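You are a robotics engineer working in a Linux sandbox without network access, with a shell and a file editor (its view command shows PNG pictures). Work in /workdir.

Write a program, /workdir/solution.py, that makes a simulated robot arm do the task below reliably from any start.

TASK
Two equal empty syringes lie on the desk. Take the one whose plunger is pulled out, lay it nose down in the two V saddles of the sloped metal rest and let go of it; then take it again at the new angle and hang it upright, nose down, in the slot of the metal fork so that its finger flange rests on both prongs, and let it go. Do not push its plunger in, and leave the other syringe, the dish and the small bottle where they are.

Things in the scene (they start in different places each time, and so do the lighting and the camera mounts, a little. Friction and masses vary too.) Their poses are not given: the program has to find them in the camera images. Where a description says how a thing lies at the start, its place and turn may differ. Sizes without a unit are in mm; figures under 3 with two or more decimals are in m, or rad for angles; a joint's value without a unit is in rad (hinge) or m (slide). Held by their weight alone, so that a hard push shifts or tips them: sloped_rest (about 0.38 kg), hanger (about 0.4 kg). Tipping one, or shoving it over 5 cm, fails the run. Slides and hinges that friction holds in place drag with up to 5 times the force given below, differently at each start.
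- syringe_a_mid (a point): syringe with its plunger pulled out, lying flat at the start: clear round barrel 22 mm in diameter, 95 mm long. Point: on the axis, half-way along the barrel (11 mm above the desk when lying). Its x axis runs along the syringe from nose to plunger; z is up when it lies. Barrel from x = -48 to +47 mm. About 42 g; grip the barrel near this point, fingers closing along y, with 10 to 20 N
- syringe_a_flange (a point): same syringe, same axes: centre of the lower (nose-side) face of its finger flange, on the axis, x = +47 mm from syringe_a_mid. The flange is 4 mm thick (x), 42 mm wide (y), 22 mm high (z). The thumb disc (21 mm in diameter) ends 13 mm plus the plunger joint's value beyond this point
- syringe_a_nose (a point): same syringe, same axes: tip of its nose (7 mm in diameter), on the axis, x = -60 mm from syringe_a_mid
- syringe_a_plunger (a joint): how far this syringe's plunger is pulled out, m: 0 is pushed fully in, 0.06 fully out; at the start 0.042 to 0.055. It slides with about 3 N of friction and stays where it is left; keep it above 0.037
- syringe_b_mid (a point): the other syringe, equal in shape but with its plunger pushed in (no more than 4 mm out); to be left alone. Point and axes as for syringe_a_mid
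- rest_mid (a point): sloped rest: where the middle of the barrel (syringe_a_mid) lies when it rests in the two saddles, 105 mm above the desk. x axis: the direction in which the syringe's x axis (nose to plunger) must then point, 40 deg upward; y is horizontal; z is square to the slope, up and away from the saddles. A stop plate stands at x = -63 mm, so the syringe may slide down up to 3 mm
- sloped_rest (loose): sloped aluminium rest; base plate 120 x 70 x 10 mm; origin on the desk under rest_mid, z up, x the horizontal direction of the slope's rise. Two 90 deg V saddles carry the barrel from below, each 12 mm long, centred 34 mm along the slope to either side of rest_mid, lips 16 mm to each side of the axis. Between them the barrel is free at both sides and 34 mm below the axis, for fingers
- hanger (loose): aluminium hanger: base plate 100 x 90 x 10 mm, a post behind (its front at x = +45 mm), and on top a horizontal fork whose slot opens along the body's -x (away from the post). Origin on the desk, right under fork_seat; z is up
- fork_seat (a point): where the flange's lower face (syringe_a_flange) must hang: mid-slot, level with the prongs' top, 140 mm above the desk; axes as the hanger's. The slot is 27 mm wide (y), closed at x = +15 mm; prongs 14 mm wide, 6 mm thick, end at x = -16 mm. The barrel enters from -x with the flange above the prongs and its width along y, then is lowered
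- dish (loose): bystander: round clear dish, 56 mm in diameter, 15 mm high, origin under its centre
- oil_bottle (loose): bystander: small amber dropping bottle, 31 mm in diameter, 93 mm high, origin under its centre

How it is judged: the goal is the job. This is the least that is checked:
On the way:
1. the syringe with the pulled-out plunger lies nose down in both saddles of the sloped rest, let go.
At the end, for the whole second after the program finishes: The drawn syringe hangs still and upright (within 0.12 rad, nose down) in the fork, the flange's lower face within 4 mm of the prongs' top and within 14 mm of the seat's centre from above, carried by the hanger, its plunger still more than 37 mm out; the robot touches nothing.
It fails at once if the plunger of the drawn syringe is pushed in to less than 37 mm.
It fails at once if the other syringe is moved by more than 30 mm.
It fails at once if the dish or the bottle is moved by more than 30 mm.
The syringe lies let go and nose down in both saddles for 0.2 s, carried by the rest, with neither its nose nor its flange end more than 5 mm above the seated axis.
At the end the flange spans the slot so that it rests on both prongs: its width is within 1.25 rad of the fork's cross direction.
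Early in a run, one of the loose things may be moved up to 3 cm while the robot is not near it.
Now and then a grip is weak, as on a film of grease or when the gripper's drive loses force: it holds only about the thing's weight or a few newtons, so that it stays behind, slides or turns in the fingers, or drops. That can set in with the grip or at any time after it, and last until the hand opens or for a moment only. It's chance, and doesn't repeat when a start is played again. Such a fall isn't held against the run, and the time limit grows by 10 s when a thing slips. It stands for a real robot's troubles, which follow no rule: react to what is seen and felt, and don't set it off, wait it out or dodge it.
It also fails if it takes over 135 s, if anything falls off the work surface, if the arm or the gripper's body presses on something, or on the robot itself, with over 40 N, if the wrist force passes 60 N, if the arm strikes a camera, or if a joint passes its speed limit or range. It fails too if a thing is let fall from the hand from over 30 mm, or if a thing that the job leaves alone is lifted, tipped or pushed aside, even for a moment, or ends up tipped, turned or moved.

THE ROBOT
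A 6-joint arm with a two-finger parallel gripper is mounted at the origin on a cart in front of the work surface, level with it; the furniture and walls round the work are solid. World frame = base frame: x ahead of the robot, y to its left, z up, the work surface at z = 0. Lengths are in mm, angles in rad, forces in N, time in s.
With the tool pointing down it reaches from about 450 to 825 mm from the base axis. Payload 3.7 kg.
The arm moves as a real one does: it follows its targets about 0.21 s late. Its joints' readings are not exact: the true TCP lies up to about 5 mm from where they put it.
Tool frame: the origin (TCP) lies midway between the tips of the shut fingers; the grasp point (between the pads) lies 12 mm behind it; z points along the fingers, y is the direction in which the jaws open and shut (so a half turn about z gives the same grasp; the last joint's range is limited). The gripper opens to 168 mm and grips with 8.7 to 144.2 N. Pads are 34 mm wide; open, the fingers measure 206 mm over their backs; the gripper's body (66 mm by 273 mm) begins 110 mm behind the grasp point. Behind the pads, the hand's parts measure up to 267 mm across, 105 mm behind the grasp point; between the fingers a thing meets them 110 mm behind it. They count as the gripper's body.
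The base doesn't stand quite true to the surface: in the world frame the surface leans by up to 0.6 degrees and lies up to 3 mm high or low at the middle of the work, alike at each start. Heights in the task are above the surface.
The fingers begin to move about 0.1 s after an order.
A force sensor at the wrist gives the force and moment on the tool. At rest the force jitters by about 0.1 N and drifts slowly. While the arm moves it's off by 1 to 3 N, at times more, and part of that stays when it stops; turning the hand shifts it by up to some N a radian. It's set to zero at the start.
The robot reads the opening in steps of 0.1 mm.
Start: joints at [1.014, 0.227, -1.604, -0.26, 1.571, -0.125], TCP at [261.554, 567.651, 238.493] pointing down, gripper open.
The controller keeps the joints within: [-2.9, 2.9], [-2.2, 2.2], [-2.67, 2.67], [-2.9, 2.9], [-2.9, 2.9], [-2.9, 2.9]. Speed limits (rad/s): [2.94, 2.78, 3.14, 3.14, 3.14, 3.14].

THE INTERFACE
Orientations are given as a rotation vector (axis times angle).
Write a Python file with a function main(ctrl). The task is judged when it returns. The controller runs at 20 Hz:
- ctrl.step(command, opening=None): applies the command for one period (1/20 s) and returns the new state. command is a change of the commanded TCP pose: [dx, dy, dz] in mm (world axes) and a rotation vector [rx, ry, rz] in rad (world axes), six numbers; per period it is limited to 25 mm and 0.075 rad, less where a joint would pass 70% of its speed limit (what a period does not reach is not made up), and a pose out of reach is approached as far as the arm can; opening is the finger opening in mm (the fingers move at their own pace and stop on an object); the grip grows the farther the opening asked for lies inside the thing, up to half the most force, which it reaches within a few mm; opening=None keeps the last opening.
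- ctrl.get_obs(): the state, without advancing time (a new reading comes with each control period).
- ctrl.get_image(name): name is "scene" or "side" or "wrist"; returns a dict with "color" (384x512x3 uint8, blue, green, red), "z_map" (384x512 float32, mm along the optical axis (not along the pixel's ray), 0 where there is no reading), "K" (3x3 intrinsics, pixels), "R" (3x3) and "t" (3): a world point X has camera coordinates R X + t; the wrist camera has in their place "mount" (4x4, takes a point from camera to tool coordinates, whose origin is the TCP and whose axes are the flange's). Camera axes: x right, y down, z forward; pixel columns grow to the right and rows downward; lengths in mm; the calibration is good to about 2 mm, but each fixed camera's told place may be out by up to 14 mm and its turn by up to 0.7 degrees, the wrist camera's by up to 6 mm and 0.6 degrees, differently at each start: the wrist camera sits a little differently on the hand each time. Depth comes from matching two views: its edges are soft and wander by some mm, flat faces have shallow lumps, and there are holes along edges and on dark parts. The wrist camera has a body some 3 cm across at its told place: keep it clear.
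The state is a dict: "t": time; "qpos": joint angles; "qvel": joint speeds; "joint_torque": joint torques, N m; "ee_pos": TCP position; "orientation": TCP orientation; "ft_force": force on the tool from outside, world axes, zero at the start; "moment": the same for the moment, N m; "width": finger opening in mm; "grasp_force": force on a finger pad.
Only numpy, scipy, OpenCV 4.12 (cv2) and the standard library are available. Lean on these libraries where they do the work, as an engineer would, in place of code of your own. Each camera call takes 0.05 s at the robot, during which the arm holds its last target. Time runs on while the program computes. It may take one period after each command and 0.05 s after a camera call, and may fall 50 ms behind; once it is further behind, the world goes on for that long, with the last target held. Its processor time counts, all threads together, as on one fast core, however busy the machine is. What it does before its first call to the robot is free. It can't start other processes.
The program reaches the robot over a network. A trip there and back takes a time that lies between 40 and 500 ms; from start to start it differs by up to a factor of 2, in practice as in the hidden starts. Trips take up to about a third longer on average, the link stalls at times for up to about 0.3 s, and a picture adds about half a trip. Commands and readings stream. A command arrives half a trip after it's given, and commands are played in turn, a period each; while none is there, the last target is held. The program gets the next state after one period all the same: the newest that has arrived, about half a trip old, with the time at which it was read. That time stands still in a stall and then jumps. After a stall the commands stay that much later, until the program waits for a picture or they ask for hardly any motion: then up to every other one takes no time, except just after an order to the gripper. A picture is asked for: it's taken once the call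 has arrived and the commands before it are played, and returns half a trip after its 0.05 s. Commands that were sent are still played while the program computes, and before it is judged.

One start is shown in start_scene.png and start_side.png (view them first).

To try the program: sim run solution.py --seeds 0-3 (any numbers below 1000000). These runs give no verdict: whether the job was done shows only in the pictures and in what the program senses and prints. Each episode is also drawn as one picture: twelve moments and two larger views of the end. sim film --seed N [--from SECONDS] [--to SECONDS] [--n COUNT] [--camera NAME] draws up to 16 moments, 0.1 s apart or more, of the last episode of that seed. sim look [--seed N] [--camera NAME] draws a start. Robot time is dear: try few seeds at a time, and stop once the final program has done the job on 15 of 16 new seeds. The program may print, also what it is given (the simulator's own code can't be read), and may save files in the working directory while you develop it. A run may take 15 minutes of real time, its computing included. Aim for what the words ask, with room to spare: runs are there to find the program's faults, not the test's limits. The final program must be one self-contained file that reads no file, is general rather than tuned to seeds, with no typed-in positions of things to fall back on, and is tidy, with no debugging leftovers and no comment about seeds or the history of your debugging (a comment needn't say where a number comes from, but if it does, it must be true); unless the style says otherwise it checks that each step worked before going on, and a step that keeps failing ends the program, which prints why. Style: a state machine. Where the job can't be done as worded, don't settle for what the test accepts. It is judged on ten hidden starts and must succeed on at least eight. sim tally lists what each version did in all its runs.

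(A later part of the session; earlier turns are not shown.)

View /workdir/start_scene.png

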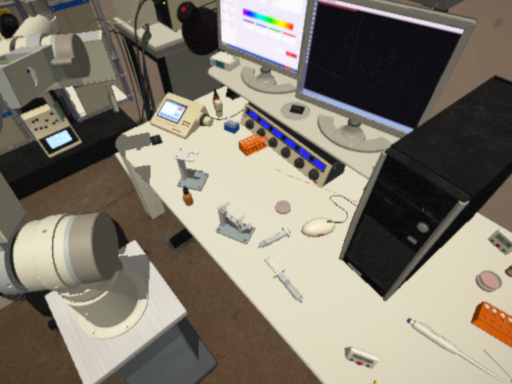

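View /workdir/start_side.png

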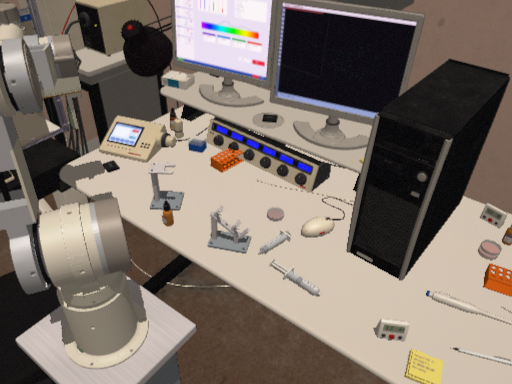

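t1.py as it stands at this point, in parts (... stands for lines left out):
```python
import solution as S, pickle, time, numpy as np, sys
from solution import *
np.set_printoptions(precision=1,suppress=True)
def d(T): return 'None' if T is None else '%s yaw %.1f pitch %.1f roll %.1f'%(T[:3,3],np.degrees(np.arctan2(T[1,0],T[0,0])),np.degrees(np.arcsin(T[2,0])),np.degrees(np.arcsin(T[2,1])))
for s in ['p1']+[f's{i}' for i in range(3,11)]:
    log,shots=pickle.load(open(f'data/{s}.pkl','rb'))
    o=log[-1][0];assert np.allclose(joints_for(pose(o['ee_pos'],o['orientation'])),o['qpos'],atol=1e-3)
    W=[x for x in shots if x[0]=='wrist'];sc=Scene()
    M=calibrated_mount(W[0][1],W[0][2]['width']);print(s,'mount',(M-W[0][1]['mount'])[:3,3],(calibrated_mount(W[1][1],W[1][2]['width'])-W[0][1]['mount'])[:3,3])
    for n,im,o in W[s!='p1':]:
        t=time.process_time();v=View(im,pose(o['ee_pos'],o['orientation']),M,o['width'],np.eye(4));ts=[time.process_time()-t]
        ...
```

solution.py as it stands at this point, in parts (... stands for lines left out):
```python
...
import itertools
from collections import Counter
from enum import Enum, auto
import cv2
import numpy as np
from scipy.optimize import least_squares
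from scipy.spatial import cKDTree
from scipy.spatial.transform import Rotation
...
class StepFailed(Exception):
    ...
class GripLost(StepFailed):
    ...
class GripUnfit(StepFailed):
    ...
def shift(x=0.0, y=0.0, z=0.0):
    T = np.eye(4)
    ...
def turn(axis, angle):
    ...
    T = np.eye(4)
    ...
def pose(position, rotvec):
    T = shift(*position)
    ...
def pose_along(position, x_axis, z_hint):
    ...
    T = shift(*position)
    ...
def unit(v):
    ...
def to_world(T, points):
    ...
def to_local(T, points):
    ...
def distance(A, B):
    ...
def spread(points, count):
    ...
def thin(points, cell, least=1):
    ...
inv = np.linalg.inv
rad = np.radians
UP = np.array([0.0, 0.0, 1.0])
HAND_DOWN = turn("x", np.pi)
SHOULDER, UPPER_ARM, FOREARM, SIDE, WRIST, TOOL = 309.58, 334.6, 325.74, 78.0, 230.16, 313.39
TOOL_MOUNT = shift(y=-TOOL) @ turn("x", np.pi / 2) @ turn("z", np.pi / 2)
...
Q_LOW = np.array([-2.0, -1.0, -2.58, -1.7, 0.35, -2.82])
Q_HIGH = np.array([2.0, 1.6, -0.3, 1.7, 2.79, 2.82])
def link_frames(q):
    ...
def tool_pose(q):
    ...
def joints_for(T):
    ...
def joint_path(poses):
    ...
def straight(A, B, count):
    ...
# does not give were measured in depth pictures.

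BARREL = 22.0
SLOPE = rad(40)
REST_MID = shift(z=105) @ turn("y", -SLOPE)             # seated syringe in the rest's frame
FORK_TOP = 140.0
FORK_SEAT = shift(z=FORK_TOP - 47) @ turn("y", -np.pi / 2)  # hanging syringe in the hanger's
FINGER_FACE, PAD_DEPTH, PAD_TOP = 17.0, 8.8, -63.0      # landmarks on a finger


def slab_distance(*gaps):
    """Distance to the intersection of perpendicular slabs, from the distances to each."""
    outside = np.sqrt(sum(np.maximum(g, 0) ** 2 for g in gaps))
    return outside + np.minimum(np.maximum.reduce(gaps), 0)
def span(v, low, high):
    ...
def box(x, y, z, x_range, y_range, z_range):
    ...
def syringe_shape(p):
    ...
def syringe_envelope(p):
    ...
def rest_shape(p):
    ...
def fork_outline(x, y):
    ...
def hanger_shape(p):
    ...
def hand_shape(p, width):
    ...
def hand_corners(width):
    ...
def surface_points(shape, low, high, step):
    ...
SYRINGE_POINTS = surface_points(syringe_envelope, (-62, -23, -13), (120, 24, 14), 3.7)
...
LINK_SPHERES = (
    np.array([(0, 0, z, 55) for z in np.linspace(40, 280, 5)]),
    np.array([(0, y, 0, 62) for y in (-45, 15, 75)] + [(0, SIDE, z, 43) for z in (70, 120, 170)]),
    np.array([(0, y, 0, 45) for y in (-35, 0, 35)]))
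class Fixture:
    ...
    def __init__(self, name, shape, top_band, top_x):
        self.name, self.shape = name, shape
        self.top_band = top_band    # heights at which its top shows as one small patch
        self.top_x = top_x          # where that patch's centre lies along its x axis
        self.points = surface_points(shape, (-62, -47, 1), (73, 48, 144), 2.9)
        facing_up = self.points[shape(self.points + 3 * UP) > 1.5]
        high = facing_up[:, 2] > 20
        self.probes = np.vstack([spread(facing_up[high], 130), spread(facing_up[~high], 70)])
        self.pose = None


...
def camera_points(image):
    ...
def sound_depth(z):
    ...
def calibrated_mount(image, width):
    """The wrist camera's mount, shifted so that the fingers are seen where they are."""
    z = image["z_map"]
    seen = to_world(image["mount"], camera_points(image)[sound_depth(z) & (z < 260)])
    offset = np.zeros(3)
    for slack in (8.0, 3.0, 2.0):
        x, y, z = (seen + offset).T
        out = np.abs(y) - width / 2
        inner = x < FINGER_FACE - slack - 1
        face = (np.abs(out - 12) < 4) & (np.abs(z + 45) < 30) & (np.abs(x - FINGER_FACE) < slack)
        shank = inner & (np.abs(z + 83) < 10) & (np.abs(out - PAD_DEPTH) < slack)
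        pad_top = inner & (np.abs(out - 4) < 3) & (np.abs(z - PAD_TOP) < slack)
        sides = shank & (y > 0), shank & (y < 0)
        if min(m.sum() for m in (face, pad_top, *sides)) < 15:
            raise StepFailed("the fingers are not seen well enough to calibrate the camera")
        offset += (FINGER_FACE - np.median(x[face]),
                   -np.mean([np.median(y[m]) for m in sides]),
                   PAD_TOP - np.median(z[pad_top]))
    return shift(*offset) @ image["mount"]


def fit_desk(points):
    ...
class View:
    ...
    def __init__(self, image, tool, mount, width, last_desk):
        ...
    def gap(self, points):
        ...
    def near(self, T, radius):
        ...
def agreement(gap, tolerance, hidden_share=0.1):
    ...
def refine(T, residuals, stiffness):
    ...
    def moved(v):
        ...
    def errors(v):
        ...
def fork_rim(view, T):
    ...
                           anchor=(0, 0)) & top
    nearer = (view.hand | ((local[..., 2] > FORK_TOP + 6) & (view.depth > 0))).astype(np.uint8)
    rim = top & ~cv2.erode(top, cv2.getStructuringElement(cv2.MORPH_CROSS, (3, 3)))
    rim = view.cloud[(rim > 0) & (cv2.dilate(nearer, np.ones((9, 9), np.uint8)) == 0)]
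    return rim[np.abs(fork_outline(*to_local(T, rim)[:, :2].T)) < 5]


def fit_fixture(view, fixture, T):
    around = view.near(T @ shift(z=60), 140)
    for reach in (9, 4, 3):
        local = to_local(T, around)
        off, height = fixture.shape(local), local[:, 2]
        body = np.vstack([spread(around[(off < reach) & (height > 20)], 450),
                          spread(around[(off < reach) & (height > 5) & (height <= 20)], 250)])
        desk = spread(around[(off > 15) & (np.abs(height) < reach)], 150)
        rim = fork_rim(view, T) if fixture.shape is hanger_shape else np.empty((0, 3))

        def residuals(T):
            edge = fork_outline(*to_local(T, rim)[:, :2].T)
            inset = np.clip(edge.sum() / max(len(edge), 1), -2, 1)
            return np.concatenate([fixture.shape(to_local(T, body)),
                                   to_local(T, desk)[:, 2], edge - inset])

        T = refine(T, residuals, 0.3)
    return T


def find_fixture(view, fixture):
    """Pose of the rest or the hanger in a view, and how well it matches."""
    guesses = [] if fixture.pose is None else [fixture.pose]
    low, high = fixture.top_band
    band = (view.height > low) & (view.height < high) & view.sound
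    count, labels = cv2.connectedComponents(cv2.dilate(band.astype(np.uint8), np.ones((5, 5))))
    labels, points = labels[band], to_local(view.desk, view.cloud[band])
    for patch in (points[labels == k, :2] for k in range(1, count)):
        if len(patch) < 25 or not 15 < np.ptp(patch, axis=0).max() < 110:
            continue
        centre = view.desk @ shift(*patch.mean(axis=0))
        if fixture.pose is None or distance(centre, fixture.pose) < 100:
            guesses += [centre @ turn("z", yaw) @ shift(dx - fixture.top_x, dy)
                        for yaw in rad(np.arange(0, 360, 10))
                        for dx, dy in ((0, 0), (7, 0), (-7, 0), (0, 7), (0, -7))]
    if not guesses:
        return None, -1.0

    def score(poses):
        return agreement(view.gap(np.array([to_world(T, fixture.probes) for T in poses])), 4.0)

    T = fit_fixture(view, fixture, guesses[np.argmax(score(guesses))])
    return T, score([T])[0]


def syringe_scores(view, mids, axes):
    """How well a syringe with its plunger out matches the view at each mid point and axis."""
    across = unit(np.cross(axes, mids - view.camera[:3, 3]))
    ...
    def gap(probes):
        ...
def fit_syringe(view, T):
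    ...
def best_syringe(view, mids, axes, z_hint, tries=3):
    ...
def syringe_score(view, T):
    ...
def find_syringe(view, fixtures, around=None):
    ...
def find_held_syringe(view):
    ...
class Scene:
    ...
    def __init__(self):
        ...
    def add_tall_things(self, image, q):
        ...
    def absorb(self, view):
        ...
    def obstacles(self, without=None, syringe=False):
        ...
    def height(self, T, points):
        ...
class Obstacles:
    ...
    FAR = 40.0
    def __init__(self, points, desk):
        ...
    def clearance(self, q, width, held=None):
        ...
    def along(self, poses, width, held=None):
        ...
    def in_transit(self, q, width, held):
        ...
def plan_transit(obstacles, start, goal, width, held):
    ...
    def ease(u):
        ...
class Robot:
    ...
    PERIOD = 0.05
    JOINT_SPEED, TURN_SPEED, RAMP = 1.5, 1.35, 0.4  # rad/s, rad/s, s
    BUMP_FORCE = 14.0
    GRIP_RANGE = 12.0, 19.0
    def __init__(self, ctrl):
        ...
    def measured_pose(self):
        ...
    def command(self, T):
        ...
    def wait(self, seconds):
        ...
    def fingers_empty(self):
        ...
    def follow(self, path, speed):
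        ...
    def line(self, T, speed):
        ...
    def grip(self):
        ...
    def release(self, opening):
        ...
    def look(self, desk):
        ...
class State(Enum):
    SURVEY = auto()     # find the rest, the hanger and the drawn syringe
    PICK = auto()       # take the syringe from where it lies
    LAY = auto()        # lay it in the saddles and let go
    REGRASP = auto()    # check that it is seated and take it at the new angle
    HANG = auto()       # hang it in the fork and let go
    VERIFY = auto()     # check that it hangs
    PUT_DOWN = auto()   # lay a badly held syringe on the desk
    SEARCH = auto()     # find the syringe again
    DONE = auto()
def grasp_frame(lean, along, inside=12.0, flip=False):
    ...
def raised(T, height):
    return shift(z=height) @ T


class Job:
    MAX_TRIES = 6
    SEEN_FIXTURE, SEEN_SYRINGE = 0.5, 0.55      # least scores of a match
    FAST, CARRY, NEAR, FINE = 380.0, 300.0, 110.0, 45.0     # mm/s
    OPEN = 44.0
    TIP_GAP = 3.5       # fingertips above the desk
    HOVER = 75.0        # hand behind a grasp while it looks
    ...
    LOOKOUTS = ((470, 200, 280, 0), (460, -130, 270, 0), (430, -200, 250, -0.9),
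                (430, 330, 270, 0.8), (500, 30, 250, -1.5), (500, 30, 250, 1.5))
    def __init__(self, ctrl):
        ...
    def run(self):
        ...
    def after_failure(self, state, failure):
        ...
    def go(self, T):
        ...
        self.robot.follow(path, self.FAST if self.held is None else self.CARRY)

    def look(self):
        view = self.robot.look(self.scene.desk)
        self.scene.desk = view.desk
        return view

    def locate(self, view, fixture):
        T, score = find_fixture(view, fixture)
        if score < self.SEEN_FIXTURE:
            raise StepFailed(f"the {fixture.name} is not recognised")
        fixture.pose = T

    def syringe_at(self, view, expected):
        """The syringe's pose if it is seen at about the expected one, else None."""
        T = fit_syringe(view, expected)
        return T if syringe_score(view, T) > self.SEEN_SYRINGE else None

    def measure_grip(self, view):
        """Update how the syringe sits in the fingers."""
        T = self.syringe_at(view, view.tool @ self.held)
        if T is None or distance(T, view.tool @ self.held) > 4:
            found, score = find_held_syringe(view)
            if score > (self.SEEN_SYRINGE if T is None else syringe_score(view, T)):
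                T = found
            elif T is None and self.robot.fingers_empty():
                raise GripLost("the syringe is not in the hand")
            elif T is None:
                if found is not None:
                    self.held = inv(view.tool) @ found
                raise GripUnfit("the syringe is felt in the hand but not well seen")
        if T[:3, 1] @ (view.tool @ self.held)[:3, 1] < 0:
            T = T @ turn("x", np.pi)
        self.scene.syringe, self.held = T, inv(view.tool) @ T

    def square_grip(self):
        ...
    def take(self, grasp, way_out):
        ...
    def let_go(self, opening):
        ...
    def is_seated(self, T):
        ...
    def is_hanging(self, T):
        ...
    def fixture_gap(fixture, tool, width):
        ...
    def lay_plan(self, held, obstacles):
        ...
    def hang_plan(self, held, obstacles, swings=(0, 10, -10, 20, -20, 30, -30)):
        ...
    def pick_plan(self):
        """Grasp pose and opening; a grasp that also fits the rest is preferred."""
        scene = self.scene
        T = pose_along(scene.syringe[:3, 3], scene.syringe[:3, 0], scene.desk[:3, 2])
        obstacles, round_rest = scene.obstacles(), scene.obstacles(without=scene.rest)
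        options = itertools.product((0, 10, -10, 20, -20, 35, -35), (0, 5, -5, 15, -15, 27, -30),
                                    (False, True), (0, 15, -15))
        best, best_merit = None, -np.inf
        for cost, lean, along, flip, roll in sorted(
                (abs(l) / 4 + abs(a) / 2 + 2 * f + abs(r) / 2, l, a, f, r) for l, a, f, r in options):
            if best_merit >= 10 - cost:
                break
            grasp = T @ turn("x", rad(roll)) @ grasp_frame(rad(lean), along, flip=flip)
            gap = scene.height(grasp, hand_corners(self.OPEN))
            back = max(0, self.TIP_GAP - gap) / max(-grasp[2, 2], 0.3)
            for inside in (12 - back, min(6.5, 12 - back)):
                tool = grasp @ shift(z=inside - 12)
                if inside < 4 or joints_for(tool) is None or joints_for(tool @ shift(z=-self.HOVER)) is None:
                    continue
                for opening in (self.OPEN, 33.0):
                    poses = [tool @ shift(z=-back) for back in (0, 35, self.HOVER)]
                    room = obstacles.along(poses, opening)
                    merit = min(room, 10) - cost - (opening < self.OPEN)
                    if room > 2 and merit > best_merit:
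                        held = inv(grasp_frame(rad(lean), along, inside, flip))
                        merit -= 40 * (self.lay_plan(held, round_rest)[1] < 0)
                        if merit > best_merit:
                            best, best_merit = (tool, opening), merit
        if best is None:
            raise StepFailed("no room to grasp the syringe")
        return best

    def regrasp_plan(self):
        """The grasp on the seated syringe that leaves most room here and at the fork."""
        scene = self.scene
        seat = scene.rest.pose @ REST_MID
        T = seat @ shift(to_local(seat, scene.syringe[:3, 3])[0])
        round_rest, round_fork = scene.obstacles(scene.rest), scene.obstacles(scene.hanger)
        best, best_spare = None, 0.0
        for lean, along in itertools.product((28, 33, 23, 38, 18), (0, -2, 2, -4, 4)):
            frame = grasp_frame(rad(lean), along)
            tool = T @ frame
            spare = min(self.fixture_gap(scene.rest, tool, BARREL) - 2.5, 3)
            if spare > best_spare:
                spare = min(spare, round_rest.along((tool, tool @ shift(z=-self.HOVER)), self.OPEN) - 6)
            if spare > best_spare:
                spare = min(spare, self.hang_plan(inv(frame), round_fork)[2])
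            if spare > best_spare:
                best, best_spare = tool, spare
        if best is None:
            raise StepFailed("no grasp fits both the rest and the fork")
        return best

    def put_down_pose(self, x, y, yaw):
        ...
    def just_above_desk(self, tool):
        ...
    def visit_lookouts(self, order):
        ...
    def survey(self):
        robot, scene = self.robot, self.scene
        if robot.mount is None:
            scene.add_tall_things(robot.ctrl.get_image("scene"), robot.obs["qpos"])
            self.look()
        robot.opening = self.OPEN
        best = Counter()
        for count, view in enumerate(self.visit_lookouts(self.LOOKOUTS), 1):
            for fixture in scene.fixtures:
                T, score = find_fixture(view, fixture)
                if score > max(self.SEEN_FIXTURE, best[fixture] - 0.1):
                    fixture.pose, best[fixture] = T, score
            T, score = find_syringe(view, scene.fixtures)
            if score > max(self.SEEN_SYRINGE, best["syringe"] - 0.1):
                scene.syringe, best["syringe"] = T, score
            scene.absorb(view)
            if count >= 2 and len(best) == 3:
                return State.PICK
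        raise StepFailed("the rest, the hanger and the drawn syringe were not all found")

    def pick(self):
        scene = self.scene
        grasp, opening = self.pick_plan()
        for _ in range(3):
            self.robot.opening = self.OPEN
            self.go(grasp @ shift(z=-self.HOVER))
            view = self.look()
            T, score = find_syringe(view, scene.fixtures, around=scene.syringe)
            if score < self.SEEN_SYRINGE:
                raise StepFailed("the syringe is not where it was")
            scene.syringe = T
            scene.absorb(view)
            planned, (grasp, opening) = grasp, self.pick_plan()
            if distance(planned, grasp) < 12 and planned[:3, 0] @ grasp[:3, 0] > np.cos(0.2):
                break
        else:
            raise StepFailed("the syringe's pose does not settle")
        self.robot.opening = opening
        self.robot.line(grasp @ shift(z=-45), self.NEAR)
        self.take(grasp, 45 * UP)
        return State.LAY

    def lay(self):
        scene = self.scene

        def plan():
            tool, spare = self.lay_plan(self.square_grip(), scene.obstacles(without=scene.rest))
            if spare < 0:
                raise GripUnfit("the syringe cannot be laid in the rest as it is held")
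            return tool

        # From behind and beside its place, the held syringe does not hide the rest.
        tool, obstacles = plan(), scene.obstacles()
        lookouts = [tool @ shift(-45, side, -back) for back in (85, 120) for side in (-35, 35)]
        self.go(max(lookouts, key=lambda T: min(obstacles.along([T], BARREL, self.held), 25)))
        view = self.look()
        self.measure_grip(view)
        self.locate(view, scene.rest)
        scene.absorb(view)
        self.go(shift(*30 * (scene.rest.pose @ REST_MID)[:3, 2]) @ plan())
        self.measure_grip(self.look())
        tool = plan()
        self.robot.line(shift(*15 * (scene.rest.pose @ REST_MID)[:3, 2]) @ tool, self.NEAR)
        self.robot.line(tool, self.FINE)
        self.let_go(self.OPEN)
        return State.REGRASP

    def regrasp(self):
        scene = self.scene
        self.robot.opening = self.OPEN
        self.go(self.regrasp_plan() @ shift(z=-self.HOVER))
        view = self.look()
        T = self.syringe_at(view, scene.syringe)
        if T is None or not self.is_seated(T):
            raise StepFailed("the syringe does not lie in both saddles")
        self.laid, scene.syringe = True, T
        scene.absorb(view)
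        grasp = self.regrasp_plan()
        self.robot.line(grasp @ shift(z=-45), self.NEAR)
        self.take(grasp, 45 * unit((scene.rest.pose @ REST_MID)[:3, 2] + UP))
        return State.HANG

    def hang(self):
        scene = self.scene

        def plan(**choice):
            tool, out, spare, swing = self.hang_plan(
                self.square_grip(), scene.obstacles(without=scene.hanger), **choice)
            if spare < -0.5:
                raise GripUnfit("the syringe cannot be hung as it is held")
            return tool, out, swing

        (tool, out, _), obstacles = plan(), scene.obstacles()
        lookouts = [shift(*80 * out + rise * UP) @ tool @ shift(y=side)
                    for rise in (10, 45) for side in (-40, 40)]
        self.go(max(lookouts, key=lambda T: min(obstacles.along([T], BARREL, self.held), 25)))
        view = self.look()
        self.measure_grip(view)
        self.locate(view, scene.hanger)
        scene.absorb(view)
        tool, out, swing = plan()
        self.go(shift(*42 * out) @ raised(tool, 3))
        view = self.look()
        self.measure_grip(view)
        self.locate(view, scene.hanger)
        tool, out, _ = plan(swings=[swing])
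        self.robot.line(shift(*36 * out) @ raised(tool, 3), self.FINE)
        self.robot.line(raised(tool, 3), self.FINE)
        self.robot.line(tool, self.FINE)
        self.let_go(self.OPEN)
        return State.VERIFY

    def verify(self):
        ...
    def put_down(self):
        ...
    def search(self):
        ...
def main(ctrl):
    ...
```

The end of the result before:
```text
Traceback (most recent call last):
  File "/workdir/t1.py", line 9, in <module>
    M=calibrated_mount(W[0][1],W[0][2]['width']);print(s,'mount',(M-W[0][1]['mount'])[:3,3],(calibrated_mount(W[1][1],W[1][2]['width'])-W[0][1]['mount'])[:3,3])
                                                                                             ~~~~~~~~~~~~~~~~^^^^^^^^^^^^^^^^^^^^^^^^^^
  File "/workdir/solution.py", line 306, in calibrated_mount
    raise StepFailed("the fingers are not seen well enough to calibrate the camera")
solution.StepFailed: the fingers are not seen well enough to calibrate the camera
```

```bash
cd /workdir; sed -i "s/,(calibrated_mount(W\[1\]\[1\],W\[1\]\[2\]\['width'\])-W\[0\]\[1\]\['mount'\])\[:3,3\])/)/" t1.py; OPENBLAS_NUM_THREADS=1 python3 t1.py
```

```text
p1 mount [ 2.5 -1.6  1.2]
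 view [480.1 300.2 240.2] desk -1.6
    rest [534.1  20.5  -1.4] yaw 107.6 pitch 0.5 roll -0.1 0.36
    hanger [536.2 284.4   0.9] yaw 126.7 pitch 0.5 roll 0.0 0.47
    syr [722.8 234.9  29.8] yaw -13.3 pitch -0.0 roll 1.5 0.27 [ 31.  64.  76. 167.]
 view [480.1 300.2 200.2] desk -1.7
    rest [534.3  20.8  -1.5] yaw 108.0 pitch 0.6 roll -0.0 0.37
    hanger [536.6 284.3   0.8] yaw 126.4 pitch 0.5 roll -0.1 0.45
    syr [544.3  -9.5  53.6] yaw -63.1 pitch -4.9 roll 0.3 0.17 [ 36.  71.  77. 158.]
 view [470.1 290.1 200.3] desk -2.0
    hanger [536.4 284.4   0.4] yaw 126.7 pitch 0.5 roll -0.1 0.61
    syr [835.7 111.9  85.7] yaw 88.3 pitch 2.7 roll -31.8 0.58 [ 27.   2.  73. 179.]
 view [471.  290.5 199.9] desk -2.6
    hanger [535.9 284.   -0.3] yaw 127.4 pitch 0.5 roll 0.1 0.62
    syr [837.3 145.6  85.3] yaw -96.0 pitch -0.0 roll -15.6 0.54 [ 27.   4.  70. 178.]
 view [502.1  79.  216.3] desk 0.9
    rest [537.1  19.3   1.2] yaw 108.6 pitch 0.4 roll -0.2 0.39
    hanger [539.4 282.9   3.5] yaw 126.1 pitch 0.3 roll -0.3 0.54
    syr [ 452.4 -253.3    9.6] yaw 41.6 pitch 0.8 roll 2.0 0.95 [30. 72. 66. 77.]
 view [522.1  68.9 176.3] desk 2.2
    rest [535.3  15.5   2. ] yaw 109.4 pitch -0.2 roll 0.3 0.36
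    hanger [536.5 279.4   0.8] yaw 125.5 pitch 0.0 roll 0.3 0.49
    syr [729.5 253.3  30. ] yaw -8.3 pitch 1.4 roll 6.5 0.36 [ 22.  54.  45. 116.]
 view [522.1  29.  176.3] desk 2.7
    rest [535.2  15.2   2.4] yaw 109.3 pitch -0.3 roll 0.5 0.47
    hanger [535.7 278.8   0.5] yaw 126.2 pitch -0.1 roll 0.3 0.52
    syr [679.5 479.   59.8] yaw 98.6 pitch 13.5 roll -5.6 0.55 [ 19.  34.  50. 167.]
 view [522.   48.9 186.2] desk 2.5
    rest [537.4  18.8   2.6] yaw 107.9 pitch 0.3 roll -0.2 0.51
    hanger [539.  282.8   4.2] yaw 126.1 pitch 0.5 roll -0.2 0.46
    syr [681.5 486.6  67.6] yaw 92.7 pitch 16.0 roll -3.1 0.50 [ 20.  52.  63. 117.]
 view [515.8  27.9 188.6] desk 1.1
    rest [538.2  19.1   1.2] yaw 108.4 pitch 0.4 roll -0.1 0.42
    hanger [538.2 283.    3.4] yaw 126.8 pitch 0.5 roll -0.3 0.64
    syr [828.9 -47.9  89. ] yaw 89.2 pitch 2.4 roll -1.4 0.59 [ 33.  73.  80. 192.]
 view [ 514.5 -121.4  207.2] desk 3.2
    rest [538.7  18.6   3.4] yaw 108.6 pitch 0.3 roll -0.2 0.49
    hanger [540.5 282.9   5. ] yaw 125.7 pitch 0.2 roll -0.3 0.55
    syr [ 450.7 -255.7   12.1] yaw 41.4 pitch 0.5 roll -1.0 0.91 [32. 55. 59. 59.]
 view [ 474.9 -221.8   87.6] desk 2.7
    rest [538.7  16.2   2.6] yaw 107.7 pitch 0.2 roll 0.1 0.57
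    syr [ 450.4 -258.4   13.2] yaw 41.3 pitch 0.2 roll -0.2 0.88 [ 40.  74.  31. 150.]
 view [ 474.9 -221.9   57.6] desk 2.9
    rest [540.   16.6   2.7] yaw 108.4 pitch 0.2 roll 0.2 0.44
    syr [ 453.6 -255.9   13.3] yaw 41.0 pitch 0.5 roll 0.1 0.83 [ 44.  58.  23. 102.]
s3 mount [-1.3  0.2  2.8]
 view [469.9 190.6 280.2] desk 1.2
    rest [630.8  24.7   1.3] yaw 108.3 pitch 0.2 roll -0.1 0.29
    hanger [639.7 331.6   2.9] yaw 138.1 pitch 0.1 roll -0.3 0.70
    syr [ 524.5 -216.6   10.9] yaw -97.2 pitch -0.3 roll -0.0 0.57 [ 30.  90.  78. 134.]
 view [ 470.1 -129.6  260.2] desk 3.4
    rest [634.9  22.5   3.7] yaw 108.5 pitch 0.1 roll -0.1 0.45
    syr [ 507.8 -219.9   13.2] yaw -97.8 pitch 0.1 roll 1.2 0.92 [ 32.  66.  50. 114.]
Traceback (most recent call last):
  File "/workdir/t1.py", line 9, in <module>
    M=calibrated_mount(W[0][1],W[0][2]['width']);print(s,'mount',(M-W[0][1]['mount'])[:3,3])
  File "/workdir/solution.py", line 306, in calibrated_mount
    raise StepFailed("the fingers are not seen well enough to calibrate the camera")
solution.StepFailed: the fingers are not seen well enough to calibrate the camera
```

```bash
cd /workdir; cat > t2.py <<'E'
from solution import *
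import pickle,g
out=[]
for s in (4,5,6,10):
    log,shots=pickle.load(open(f'data/s{s}.pkl','rb'));image=shots[1][1];z=image['z_map']
    P=to_world(image["mount"], camera_points(image)[sound_depth(z) & (z < 260)])
    m=(P[:,2]>-100);out.append(g.pad([g.plot(P[m],g.col(P[m,0],-20,25),1,2,(-115,-75),(-100,5),5),g.plot(P[m],g.col(P[m,0],-20,25),1,2,(75,115),(-100,5),5),g.plot(P[m],g.col(P[m,2],-100,0),1,0,(75,115),(-25,25),8)]))
cv2.imwrite('m.png',g.vpad([g.pad(out[:2]),g.pad(out[2:])]))
E
python3 t2.py
```

View /workdir/m.png

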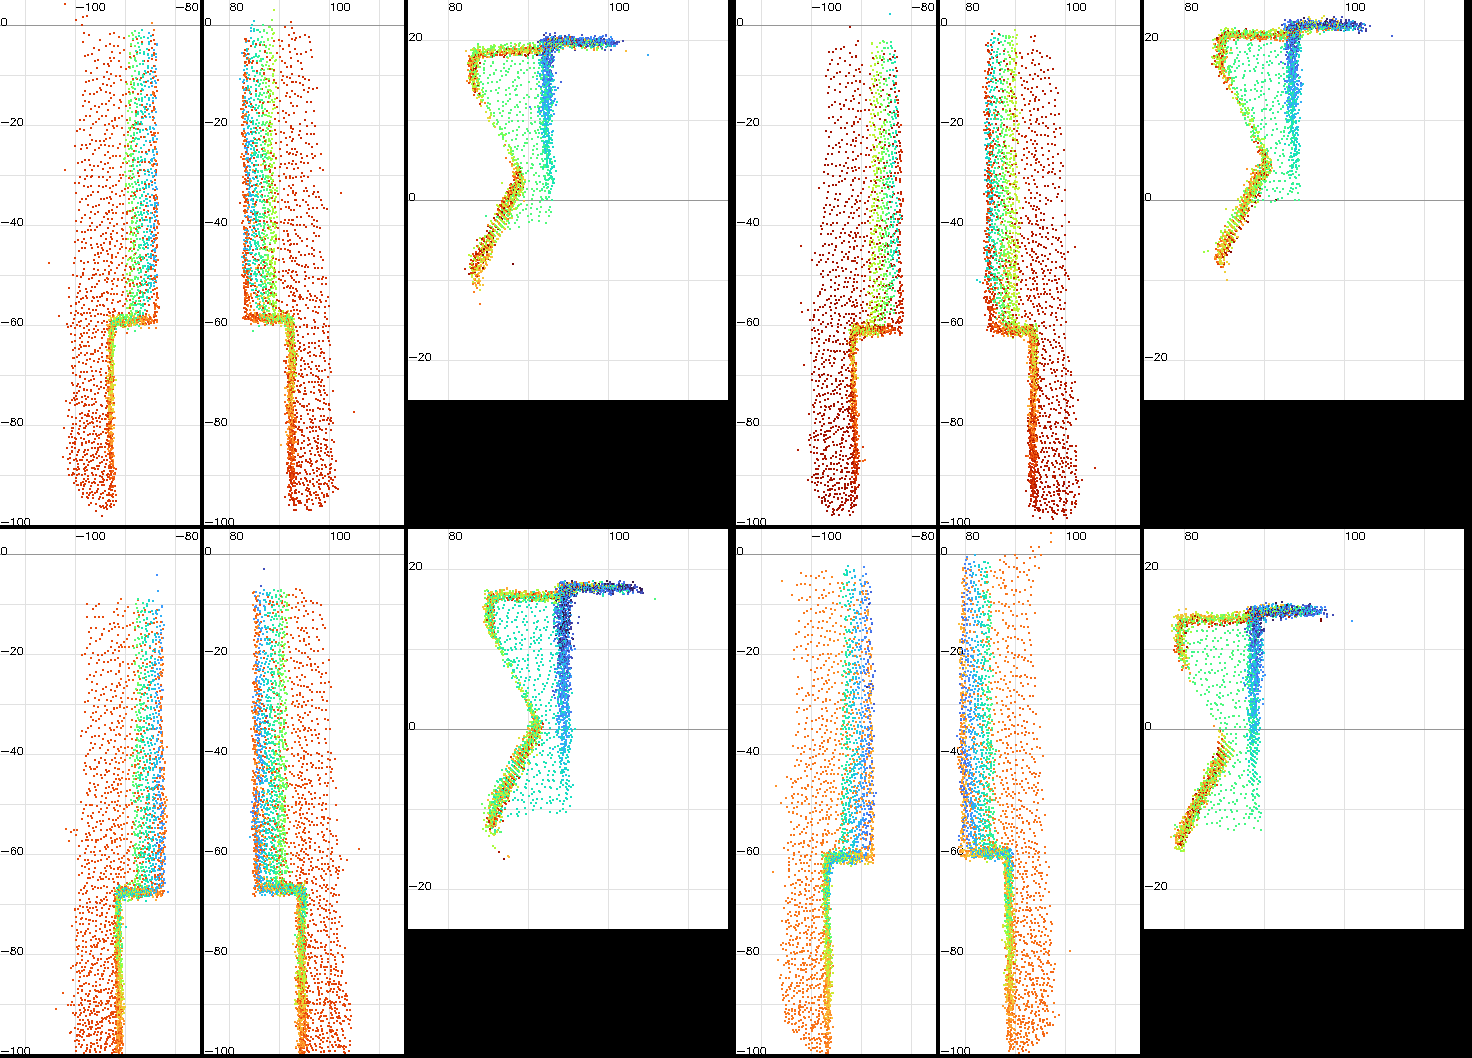

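```bash
cd /workdir; python3 - <<'E'
s=open('solution.py').read()
a=s.index('    offset = np.zeros(3)\n    for slack');b=s.index('    return shift(*offset) @ image')
s=s[:a]+'''    offset = np.zeros(3)

    def median(values):
        if len(values) < 15:
            raise StepFailed("the fingers are not seen well enough to calibrate the camera")
        return np.median(values)

    for slack in (8.0, 3.0, 2.0):
        x, y, z = (seen + offset).T
        dx = FINGER_FACE - median(x[(np.abs(np.abs(y) - width / 2 - 12) < 4) & (np.abs(z + 45) < 30)])
        behind_face = x + dx < FINGER_FACE - 2.5
        shank = behind_face & (np.abs(z + 83) < 10)
        dy = -(median(y[shank & (y > 0)]) + median(y[shank & (y < 0)])) / 2
        on_pad = behind_face & (x + dx > 3) & (np.abs(np.abs(y + dy) - width / 2 - 5.5) < 1.7)
        offset += dx, dy, PAD_TOP - median(z[on_pad & (np.abs(z - PAD_TOP) < slack)])
'''+s[b:]
s=s.replace('''        facing_up = self.points[shape(self.points + 3 * UP) > 1.5]
''','''        # Probes lie on faces that look up, away from their edges.
        beside = [np.abs(shape(self.points + d) + shape(self.points - d)) for d in 3 * np.eye(3)[:2]]
        facing_up = self.points[(shape(self.points + 3 * UP) > 1.5) & (sum(beside) < 0.5)]
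''')
open('solution.py','w').write(s)
E
cat > t2.py <<'E'
from solution import *
import pickle,g
out=[]
for s in (4,5,6,10,3,7):
    log,shots=pickle.load(open(f'data/s{s}.pkl','rb'));im=shots[1][1];M=calibrated_mount(im,168);K=im['K'];print((M-im['mount'])[:3,3].round(1))
    for _,im,o in shots[2:3]:
      w=o['width']/2;I=cv2.resize(im['color'][195:245,215:330],None,fx=8,fy=8,interpolation=cv2.INTER_CUBIC)
      for z,c in ((0,(0,0,255)),(-3,(255,0,0))):
        for sg in (1,-1):
          for x,y in ((16,w),(17,w+9),(17,w+15),(11,w),(-11,w),(-16,w)):
            p=to_local(M,np.array([x,sg*y,z]));u=K@p/p[2];cv2.circle(I,(int((u[0]+.5-215)*8),int((u[1]+.5-195)*8)),2,c,-1)
      out.append(I)
cv2.imwrite('m.png',g.vpad([g.pad(out[i:i+2]) for i in (0,2,4)]))
E
python3 t2.py;OPENBLAS_NUM_THREADS=1 python3 t1.py
```

View /workdir/m.png

```text
[-1.3  0.3 -4.1]
[-4.4 -1.1 -2. ]
[ 0.7 -1.6  4.2]
[ 3.4  4.  -2.9]
[-0.6  0.2  3. ]
[0.5 1.9 1.7]
p1 mount [ 3.7 -1.6  1.5]
 view [480.1 300.2 240.2] desk -1.9
    rest [535.3  20.9  -1.9] yaw 107.8 pitch 0.6 roll -0.1 0.48
    hanger [537.5 285.    0.6] yaw 126.6 pitch 0.5 roll -0.1 0.93
    syr [724.  235.3  29.5] yaw -13.3 pitch -0.0 roll 1.5 0.27 [ 24.  47.  53. 115.]
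 view [480.1 300.2 200.2] desk -2.0
    rest [535.7  21.2  -1.9] yaw 108.1 pitch 0.6 roll -0.1 0.46
    hanger [537.7 284.5   0.5] yaw 126.4 pitch 0.5 roll -0.1 0.92
    syr [729.9 227.5  30.1] yaw -14.2 pitch 0.8 roll 0.1 0.11 [ 24.  55.  57. 122.]
 view [470.1 290.1 200.3] desk -1.7
    hanger [537.6 285.2   0.8] yaw 126.7 pitch 0.5 roll -0.2 0.91
    syr [836.9 109.6  85.8] yaw 89.6 pitch 3.3 roll -7.1 0.59 [ 23.   2.  46. 108.]
 view [471.  290.5 199.9] desk -2.0
    hanger [536.7 284.5   0.4] yaw 127.4 pitch 0.5 roll 0.1 0.78
    syr [835.8  87.8  85.3] yaw 91.2 pitch 0.2 roll 19.3 0.56 [ 24.   3.  53. 155.]
 view [502.1  79.  216.3] desk 0.7
    rest [538.3  19.4   0.9] yaw 108.5 pitch 0.4 roll -0.2 0.74
    hanger [540.7 283.    3.2] yaw 126.2 pitch 0.3 roll -0.3 0.95
    syr [ 453.7 -253.2    9.3] yaw 41.7 pitch 0.8 roll 0.8 0.95 [36. 65. 72. 53.]
 view [522.1  68.9 176.3] desk 1.9
    rest [535.1  16.9   1.8] yaw 109.6 pitch -0.1 roll 0.4 0.71
    hanger [536.3 280.3   0.5] yaw 125.4 pitch -0.0 roll 0.4 0.78
    syr [729.3 256.4  30. ] yaw -10.0 pitch 1.3 roll 7.0 0.46 [ 31.  74.  66. 129.]
 view [522.1  29.  176.3] desk 3.2
    rest [535.   16.2   3. ] yaw 109.4 pitch -0.3 roll 0.5 0.80
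    hanger [535.4 279.8   1.1] yaw 126.0 pitch -0.2 roll 0.3 0.94
    syr [679.  478.2  59.7] yaw 98.8 pitch 13.9 roll -5.4 0.55 [ 26.  51.  66. 146.]
 view [522.   48.9 186.2] desk 2.3
    rest [538.5  19.2   2.4] yaw 107.9 pitch 0.3 roll -0.1 0.81
    hanger [540.1 283.2   4. ] yaw 126.1 pitch 0.5 roll -0.2 0.93
    syr [684.1 484.8  67.3] yaw 96.9 pitch 14.6 roll -5.7 0.54 [ 28.  60.  70. 142.]
 view [515.8  27.9 188.6] desk 1.5
    rest [539.3  19.5   1.6] yaw 108.4 pitch 0.5 roll -0.1 0.74
    hanger [539.6 283.3   3.7] yaw 126.8 pitch 0.5 roll -0.4 0.94
    syr [830.1 -47.6  89.4] yaw 89.2 pitch 2.4 roll -1.4 0.59 [ 28.  56.  68. 165.]
 view [ 514.5 -121.4  207.2] desk 2.8
    rest [539.9  18.7   3.1] yaw 108.6 pitch 0.3 roll -0.2 0.83
    hanger [542.2 283.1   4.6] yaw 125.9 pitch 0.2 roll -0.4 0.74
    syr [ 452.  -255.8   11.8] yaw 41.7 pitch 0.3 roll 1.2 0.91 [26. 50. 60. 56.]
 view [ 474.9 -221.8   87.6] desk 2.5
    rest [539.6  17.    2.3] yaw 107.7 pitch 0.1 roll 0.2 0.65
    syr [ 451.3 -257.5   12.9] yaw 41.3 pitch 0.2 roll -0.2 0.88 [ 30.  57.  33. 176.]
 view [ 474.9 -221.9   57.6] desk 2.6
    rest [540.9  17.5   2.4] yaw 108.7 pitch 0.1 roll 0.3 0.56
    syr [ 451.7 -257.6   12.9] yaw 41.1 pitch 0.4 roll -0.2 0.88 [ 46.  61.  31. 138.]
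s3 mount [-0.6  0.2  3. ]
 view [469.9 190.6 280.2] desk 1.1
    rest [631.7  25.    1.2] yaw 107.2 pitch 0.5 roll -0.0 0.65
    hanger [640.4 331.5   2.8] yaw 138.1 pitch 0.1 roll -0.3 0.93
    syr [ 525.1 -216.6   10.7] yaw -97.2 pitch -0.3 roll -0.0 0.57 [ 31.  75.  64. 127.]
 view [ 470.1 -129.6  260.2] desk 3.2
    rest [635.7  22.6   3.5] yaw 108.5 pitch 0.2 roll -0.3 0.79
    syr [ 508.4 -220.    13.1] yaw -97.8 pitch 0.1 roll 2.0 0.91 [32. 66. 49. 91.]
s4 mount [-1.3  0.3 -4.1]
 view [469.9 190.6 280.2] desk 1.7
    rest [499.9 145.    2.1] yaw 116.5 pitch 0.1 roll -0.2 0.69
    hanger [573.9 322.8   2.4] yaw 122.4 pitch 0.0 roll -0.1 0.93
    syr [511.6 -51.2  12.3] yaw 15.8 pitch 0.6 roll 1.4 0.91 [ 32.  68.  70. 140.]
 view [ 470.1 -129.1  260.3] desk 3.2
    rest [502.  143.7   3.2] yaw 117.1 pitch -0.1 roll -0.2 0.83
    hanger [576.  321.8   3.4] yaw 122.6 pitch -0.0 roll -0.1 0.43
    syr [503.6 -37.9  13.9] yaw 16.1 pitch 0.2 roll -6.3 0.95 [ 22.  54.  56. 113.]
s5 mount [-4.4 -1.1 -2. ]
 view [469.9 190.5 280.2] desk 2.4
    rest [496.5 -15.2   2.3] yaw 112.9 pitch -0.2 roll -0.2 0.55
    hanger [604.2 285.    2.5] yaw 137.4 pitch -0.2 roll -0.1 0.93
    syr [ 468.  -123.9   12.8] yaw -35.9 pitch 0.3 roll 1.4 0.55 [ 28.  67.  68. 149.]
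 view [ 470.1 -129.5  260.2] desk 2.7
    rest [501.2 -17.8   2.7] yaw 113.3 pitch -0.2 roll -0.1 0.82
    hanger [608.8 283.9   2.4] yaw 137.4 pitch -0.4 roll -0.0 0.74
    syr [ 451.8 -345.8   14.1] yaw -86.7 pitch 0.3 roll -1.5 0.96 [27. 66. 56. 55.]
s6 mount [ 0.7 -1.6  4.1]
 view [469.8 190.7 280.2] desk 0.3
    rest [562.2  30.2   0.4] yaw 112.1 pitch 0.3 roll -0.1 0.63
    hanger [500.2 378.9   1.8] yaw 143.7 pitch 0.1 roll -0.2 0.94
    syr [ 448.4 -188.1   10.3] yaw 122.3 pitch 0.5 roll -1.9 0.85 [ 26.  70.  71. 103.]
 view [ 470.1 -129.5  260.2] desk 1.9
    rest [565.2  29.4   2.1] yaw 111.8 pitch 0.1 roll -0.1 0.82
    syr [ 436.3 -202.1   12.1] yaw 122.6 pitch 0.4 roll 0.2 0.93 [ 29.  62.  52. 108.]
s7 mount [0.4 1.9 1.7]
 view [469.9 190.5 280.2] desk 1.9
    rest [471.   78.    1.8] yaw 101.3 pitch 0.1 roll 0.1 0.68
    hanger [457.4 273.3   1.6] yaw 136.3 pitch -0.0 roll 0.2 0.92
    syr [ 492.3 -111.7   12.8] yaw -4.1 pitch -0.0 roll 2.1 0.33 [ 28.  67.  67. 175.]
 view [ 470.1 -129.4  260.2] desk 1.9
    rest [472.5  77.5   1.6] yaw 101.5 pitch -0.2 roll 0.2 0.83
    hanger [480.3 278.7   0.8] yaw 134.7 pitch -0.1 roll 0.3 0.80
    syr [ 498.8 -357.2   14.1] yaw 159.4 pitch 0.0 roll 0.6 0.87 [ 27.  56.  75. 152.]
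s8 mount [1.7 2.4 1.6]
 view [469.7 191.  280.2] desk 2.6
    rest [437.7 137.9   1.7] yaw 110.2 pitch -0.4 roll -0.1 0.73
    hanger [537.7 349.9   1.1] yaw 135.5 pitch -0.3 roll 0.1 0.95
    syr [503.4 -74.3  13.8] yaw 141.6 pitch -0.2 roll 2.1 0.85 [ 29.  62.  68. 142.]
 view [ 470.1 -129.4  260.2] desk 1.3
    rest [442.  136.8   0.2] yaw 110.9 pitch -0.4 roll -0.0 0.80
    hanger [541.4 349.6  -0.8] yaw 137.2 pitch -0.4 roll -0.1 0.15
    syr [508.7 -75.3  12.5] yaw 142.4 pitch -0.1 roll 0.4 0.91 [32. 51. 53. 93.]
s9 mount [ 0.1 -2.2  1.3]
 view [470.  190.4 280.1] desk 1.1
    rest [470.6  -9.7   0.8] yaw 115.8 pitch -0.2 roll -0.6 0.61
    hanger [468.2 408.    0.5] yaw 126.1 pitch -0.2 roll -0.4 0.93
    syr [ 426.5 -226.4   11.4] yaw -2.6 pitch 0.9 roll 3.3 0.72 [ 31.  64.  69. 143.]
 view [ 470.1 -129.7  260.2] desk 1.2
    rest [473.4 -10.3   1. ] yaw 115.7 pitch -0.4 roll -0.6 0.82
    syr [ 430.1 -226.7   11.7] yaw -3.3 pitch 1.4 roll 1.9 0.80 [ 28.  54.  45. 146.]
s10 mount [ 3.4  4.  -2.9]
 view [469.8 190.7 280.2] desk 0.5
    rest [630.2 115.5   1.7] yaw 111.4 pitch 0.1 roll -0.3 0.64
    hanger [500.  261.6   2. ] yaw 120.7 pitch 0.2 roll -0.2 0.94
    syr [ 475.  -239.5    9.6] yaw -165.1 pitch -0.1 roll -3.2 0.71 [ 30.  68.  67. 150.]
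 view [ 470.2 -129.1  260.4] desk 3.1
    rest [632.7 114.4   4.1] yaw 111.7 pitch 0.0 roll -0.4 0.83
    hanger [495.8 258.7   3.8] yaw 121.3 pitch -0.0 roll -0.4 0.66
    syr [ 478.5 -240.2   13.1] yaw -164.6 pitch -0.2 roll -3.5 0.89 [32. 65. 63. 94.]
```

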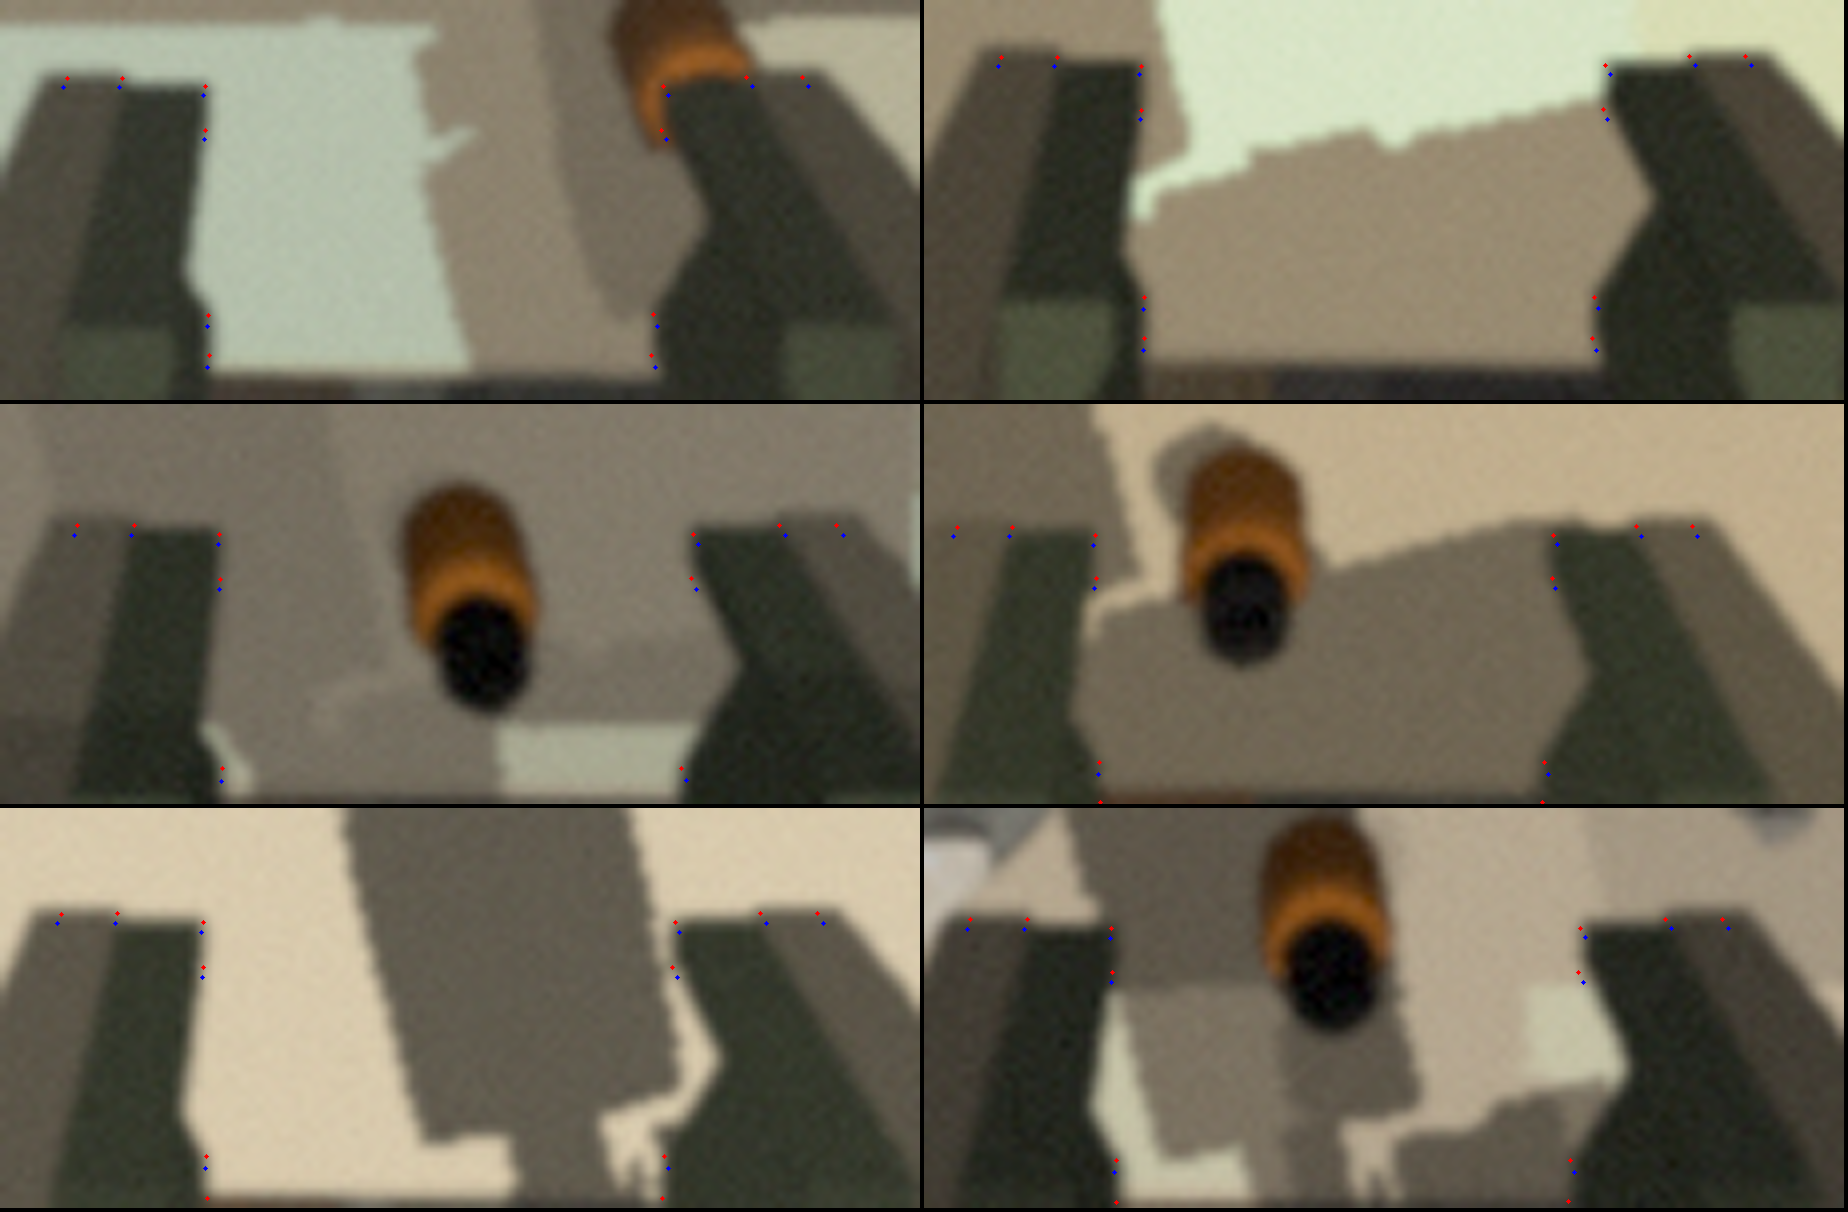

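```bash
cd /workdir; python3 - <<'E'
s=open('solution.py').read()
def rep(a,b,n=1):
    global s
    assert s.count(a)>=1,a
    s=s.replace(a,b)
rep('17.0, 8.8, -63.0','17.0, 8.8, -63.5')
rep('SEEN_FIXTURE, SEEN_SYRINGE = 0.5, 0.55 ','SEEN_FIXTURE, SEEN_SYRINGE = 0.4, 0.66 ')
rep('''def fit_fixture(view, fixture, T):
    around = view.near(T @ shift(z=60), 140)
''','''def fit_fixture(view, fixture, T, syringe):
    around = view.near(T @ shift(z=60), 140)
    if syringe is not None:
        around = around[syringe_envelope(to_local(syringe, around)) > 3]
''')
rep('def find_fixture(view, fixture):','def find_fixture(view, fixture, syringe=None):')
rep('''    T = fit_fixture(view, fixture, guesses[np.argmax(score(guesses))])
''','''    scores = score(guesses)
    if scores.max() <= 0:
        return None, -1.0
    T = fit_fixture(view, fixture, guesses[np.argmax(scores)], syringe)
''')
rep('''    def locate(self, view, fixture):
        T, score = find_fixture(view, fixture)
        if score < self.SEEN_FIXTURE:
            raise StepFailed(f"the {fixture.name} is not recognised")
        fixture.pose = T
''','''    def update(self, view, needed=None):
        """Follow the rest and the hanger, which may have been moved, and note the obstacles."""
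        for fixture in self.scene.fixtures:
            T, score = find_fixture(view, fixture, self.scene.syringe)
            if score > self.SEEN_FIXTURE:
                fixture.pose = T
            elif fixture is needed:
                raise StepFailed(f"the {fixture.name} is not recognised")
        self.scene.absorb(view)
''')
rep('''        best = Counter()
        for count, view in enumerate(self.visit_lookouts(self.LOOKOUTS), 1):
            for fixture in scene.fixtures:
                T, score = find_fixture(view, fixture)
                if score > max(self.SEEN_FIXTURE, best[fixture] - 0.1):
                    fixture.pose, best[fixture] = T, score
            T, score = find_syringe(view, scene.fixtures)
            if score > max(self.SEEN_SYRINGE, best["syringe"] - 0.1):
                scene.syringe, best["syringe"] = T, score
            scene.absorb(view)
            if count >= 2 and len(best) == 3:
''','''        best = 0.0
        for count, view in enumerate(self.visit_lookouts(self.LOOKOUTS), 1):
            T, score = find_syringe(view, scene.fixtures)
            if score > max(self.SEEN_SYRINGE, best - 0.15):
                scene.syringe, best = T, score
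            self.update(view)
            if count >= 2 and best > 0 and all(f.pose is not None for f in scene.fixtures):
''')
rep('''        self.locate(view, scene.rest)
        scene.absorb(view)
''','''        self.update(view, needed=scene.rest)
''')
rep('''        self.locate(view, scene.hanger)
        scene.absorb(view)
''','''        self.update(view, needed=scene.hanger)
''')
rep('''        self.locate(view, scene.hanger)
''','''        self.update(view)
''')
rep('''        if T is None or not self.is_seated(T):
            raise StepFailed("the syringe does not lie in both saddles")
        self.laid, scene.syringe = True, T
        scene.absorb(view)
''','''        if T is None:
            raise StepFailed("the syringe is not seen in the rest")
        scene.syringe = T
        self.update(view)
        if not self.is_seated(T):
            raise StepFailed("the syringe does not lie in both saddles")
        self.laid = True
''')
rep('''            scene.syringe = T
            scene.absorb(view)
''','''            scene.syringe = T
            self.update(view)
''')
rep('''                scene.syringe = T
                scene.absorb(view)
''','''                scene.syringe = T
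                self.update(view)
''')
rep('frame = grasp_frame(rad(lean), along)','frame = grasp_frame(rad(lean), along, inside=15.0)')
rep('''                if inside < 4 or joints_for(tool) is None or joints_for(tool @ shift(z=-self.HOVER)) is None:
                    continue
''','''                # The pads are grooved: the barrel must cross the lands at both their edges.
                if inside - 13.5 * np.tan(rad(abs(lean))) < 3:
                    continue
''')
open('solution.py','w').write(s)
E
cat > t3.py <<'E'
import solution as S, pickle, time, numpy as np, sys
from solution import *
np.set_printoptions(precision=2,suppress=True)
class C:
    def get_obs(s): return s.o
    def step(s,c,op=None): s.n+=1; return s.o
def tm(n,f):
    t=time.process_time();r=f();print('   %s %.0f ms'%(n,1e3*(time.process_time()-t)),end='');return r
for s in [f's{i}' for i in range(3,11)]:
    log,shots=pickle.load(open(f'data/{s}.pkl','rb'));c=C();c.o=shots[1][2];c.n=0
    J=Job(c);sc=J.scene;sc.add_tall_things(shots[0][1],c.o['qpos']);M=calibrated_mount(shots[1][1],168);J.robot.opening=44
    print(s,[round(sc.obstacles().along([shift(x,y,z)@turn('z',yaw)@HAND_DOWN],44)) for x,y,z,yaw in J.LOOKOUTS],sc.obstacles().along([J.robot.target],168))
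    for n,im,o in shots[2:]:
        v=View(im,pose(o['ee_pos'],o['orientation']),M,o['width'],np.eye(4));sc.desk=v.desk
        T,score=find_syringe(v,sc.fixtures)
        if score>.66:sc.syringe=T
        J.update(v);J.robot.target=v.tool
    def go(T):
        c.n=0;tm('go',lambda:J.go(T));print(' %.1fs'%(c.n/20),joints_for(T))
    g,op=tm('pick',J.pick_plan);print(op,(inv(g)@sc.syringe)[:3,3],(inv(g)@sc.syringe)[:3,0],len(sc.clutter),len(sc.tall))
    go(g@shift(z=-75));J.held=inv(g)@sc.syringe;J.robot.target=raised(g,45);J.robot.opening=21.3
    tool,sp=tm('lay',lambda:J.lay_plan(J.square_grip(),sc.obstacles(sc.rest)));print(' spare',sp)
    go(tool@shift(-45,-35,-85));go(shift(*30*(sc.rest.pose@REST_MID)[:3,2])@tool)
    J.held=None;sc.syringe=sc.rest.pose@REST_MID@shift(-3);J.robot.target=tool@shift(z=-75);J.robot.opening=44
    try: g=tm('regrasp',J.regrasp_plan)
    except StepFailed as e: print(e);continue
    h=inv(g)@sc.syringe;print(h[:3,3],np.degrees(np.arcsin(h[2,0])));go(g@shift(z=-75));J.held=h;J.robot.target=raised(g,45);J.robot.opening=21.3
    tool,out,sp,sw=tm('hang',lambda:J.hang_plan(J.square_grip(),sc.obstacles(sc.hanger)));print(' spare',sp,sw,joints_for(tool))
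    L=[shift(*80*out+r*UP)@tool@shift(y=y) for r in(10,45) for y in(-40,40)];cl=[min(25,sc.obstacles().along([T],22,h)) for T in L];print(np.array(cl))
    go(L[np.argmax(cl)]);go(shift(*42*out)@raised(tool,3))
E
OPENBLAS_NUM_THREADS=1 python3 t3.py
```

```text
s3 [40, 40, 40, 40, 40, 40] 40.0
Traceback (most recent call last):
  File "/workdir/t3.py", line 20, in <module>
    g,op=tm('pick',J.pick_plan);print(op,(inv(g)@sc.syringe)[:3,3],(inv(g)@sc.syringe)[:3,0],len(sc.clutter),len(sc.tall))
         ~~^^^^^^^^^^^^^^^^^^^^
  File "/workdir/t3.py", line 8, in tm
    t=time.process_time();r=f();print('   %s %.0f ms'%(n,1e3*(time.process_time()-t)),end='');return r
                            ~^^
  File "/workdir/solution.py", line 960, in pick_plan
    raise StepFailed("no room to grasp the syringe")
solution.StepFailed: no room to grasp the syringe
```

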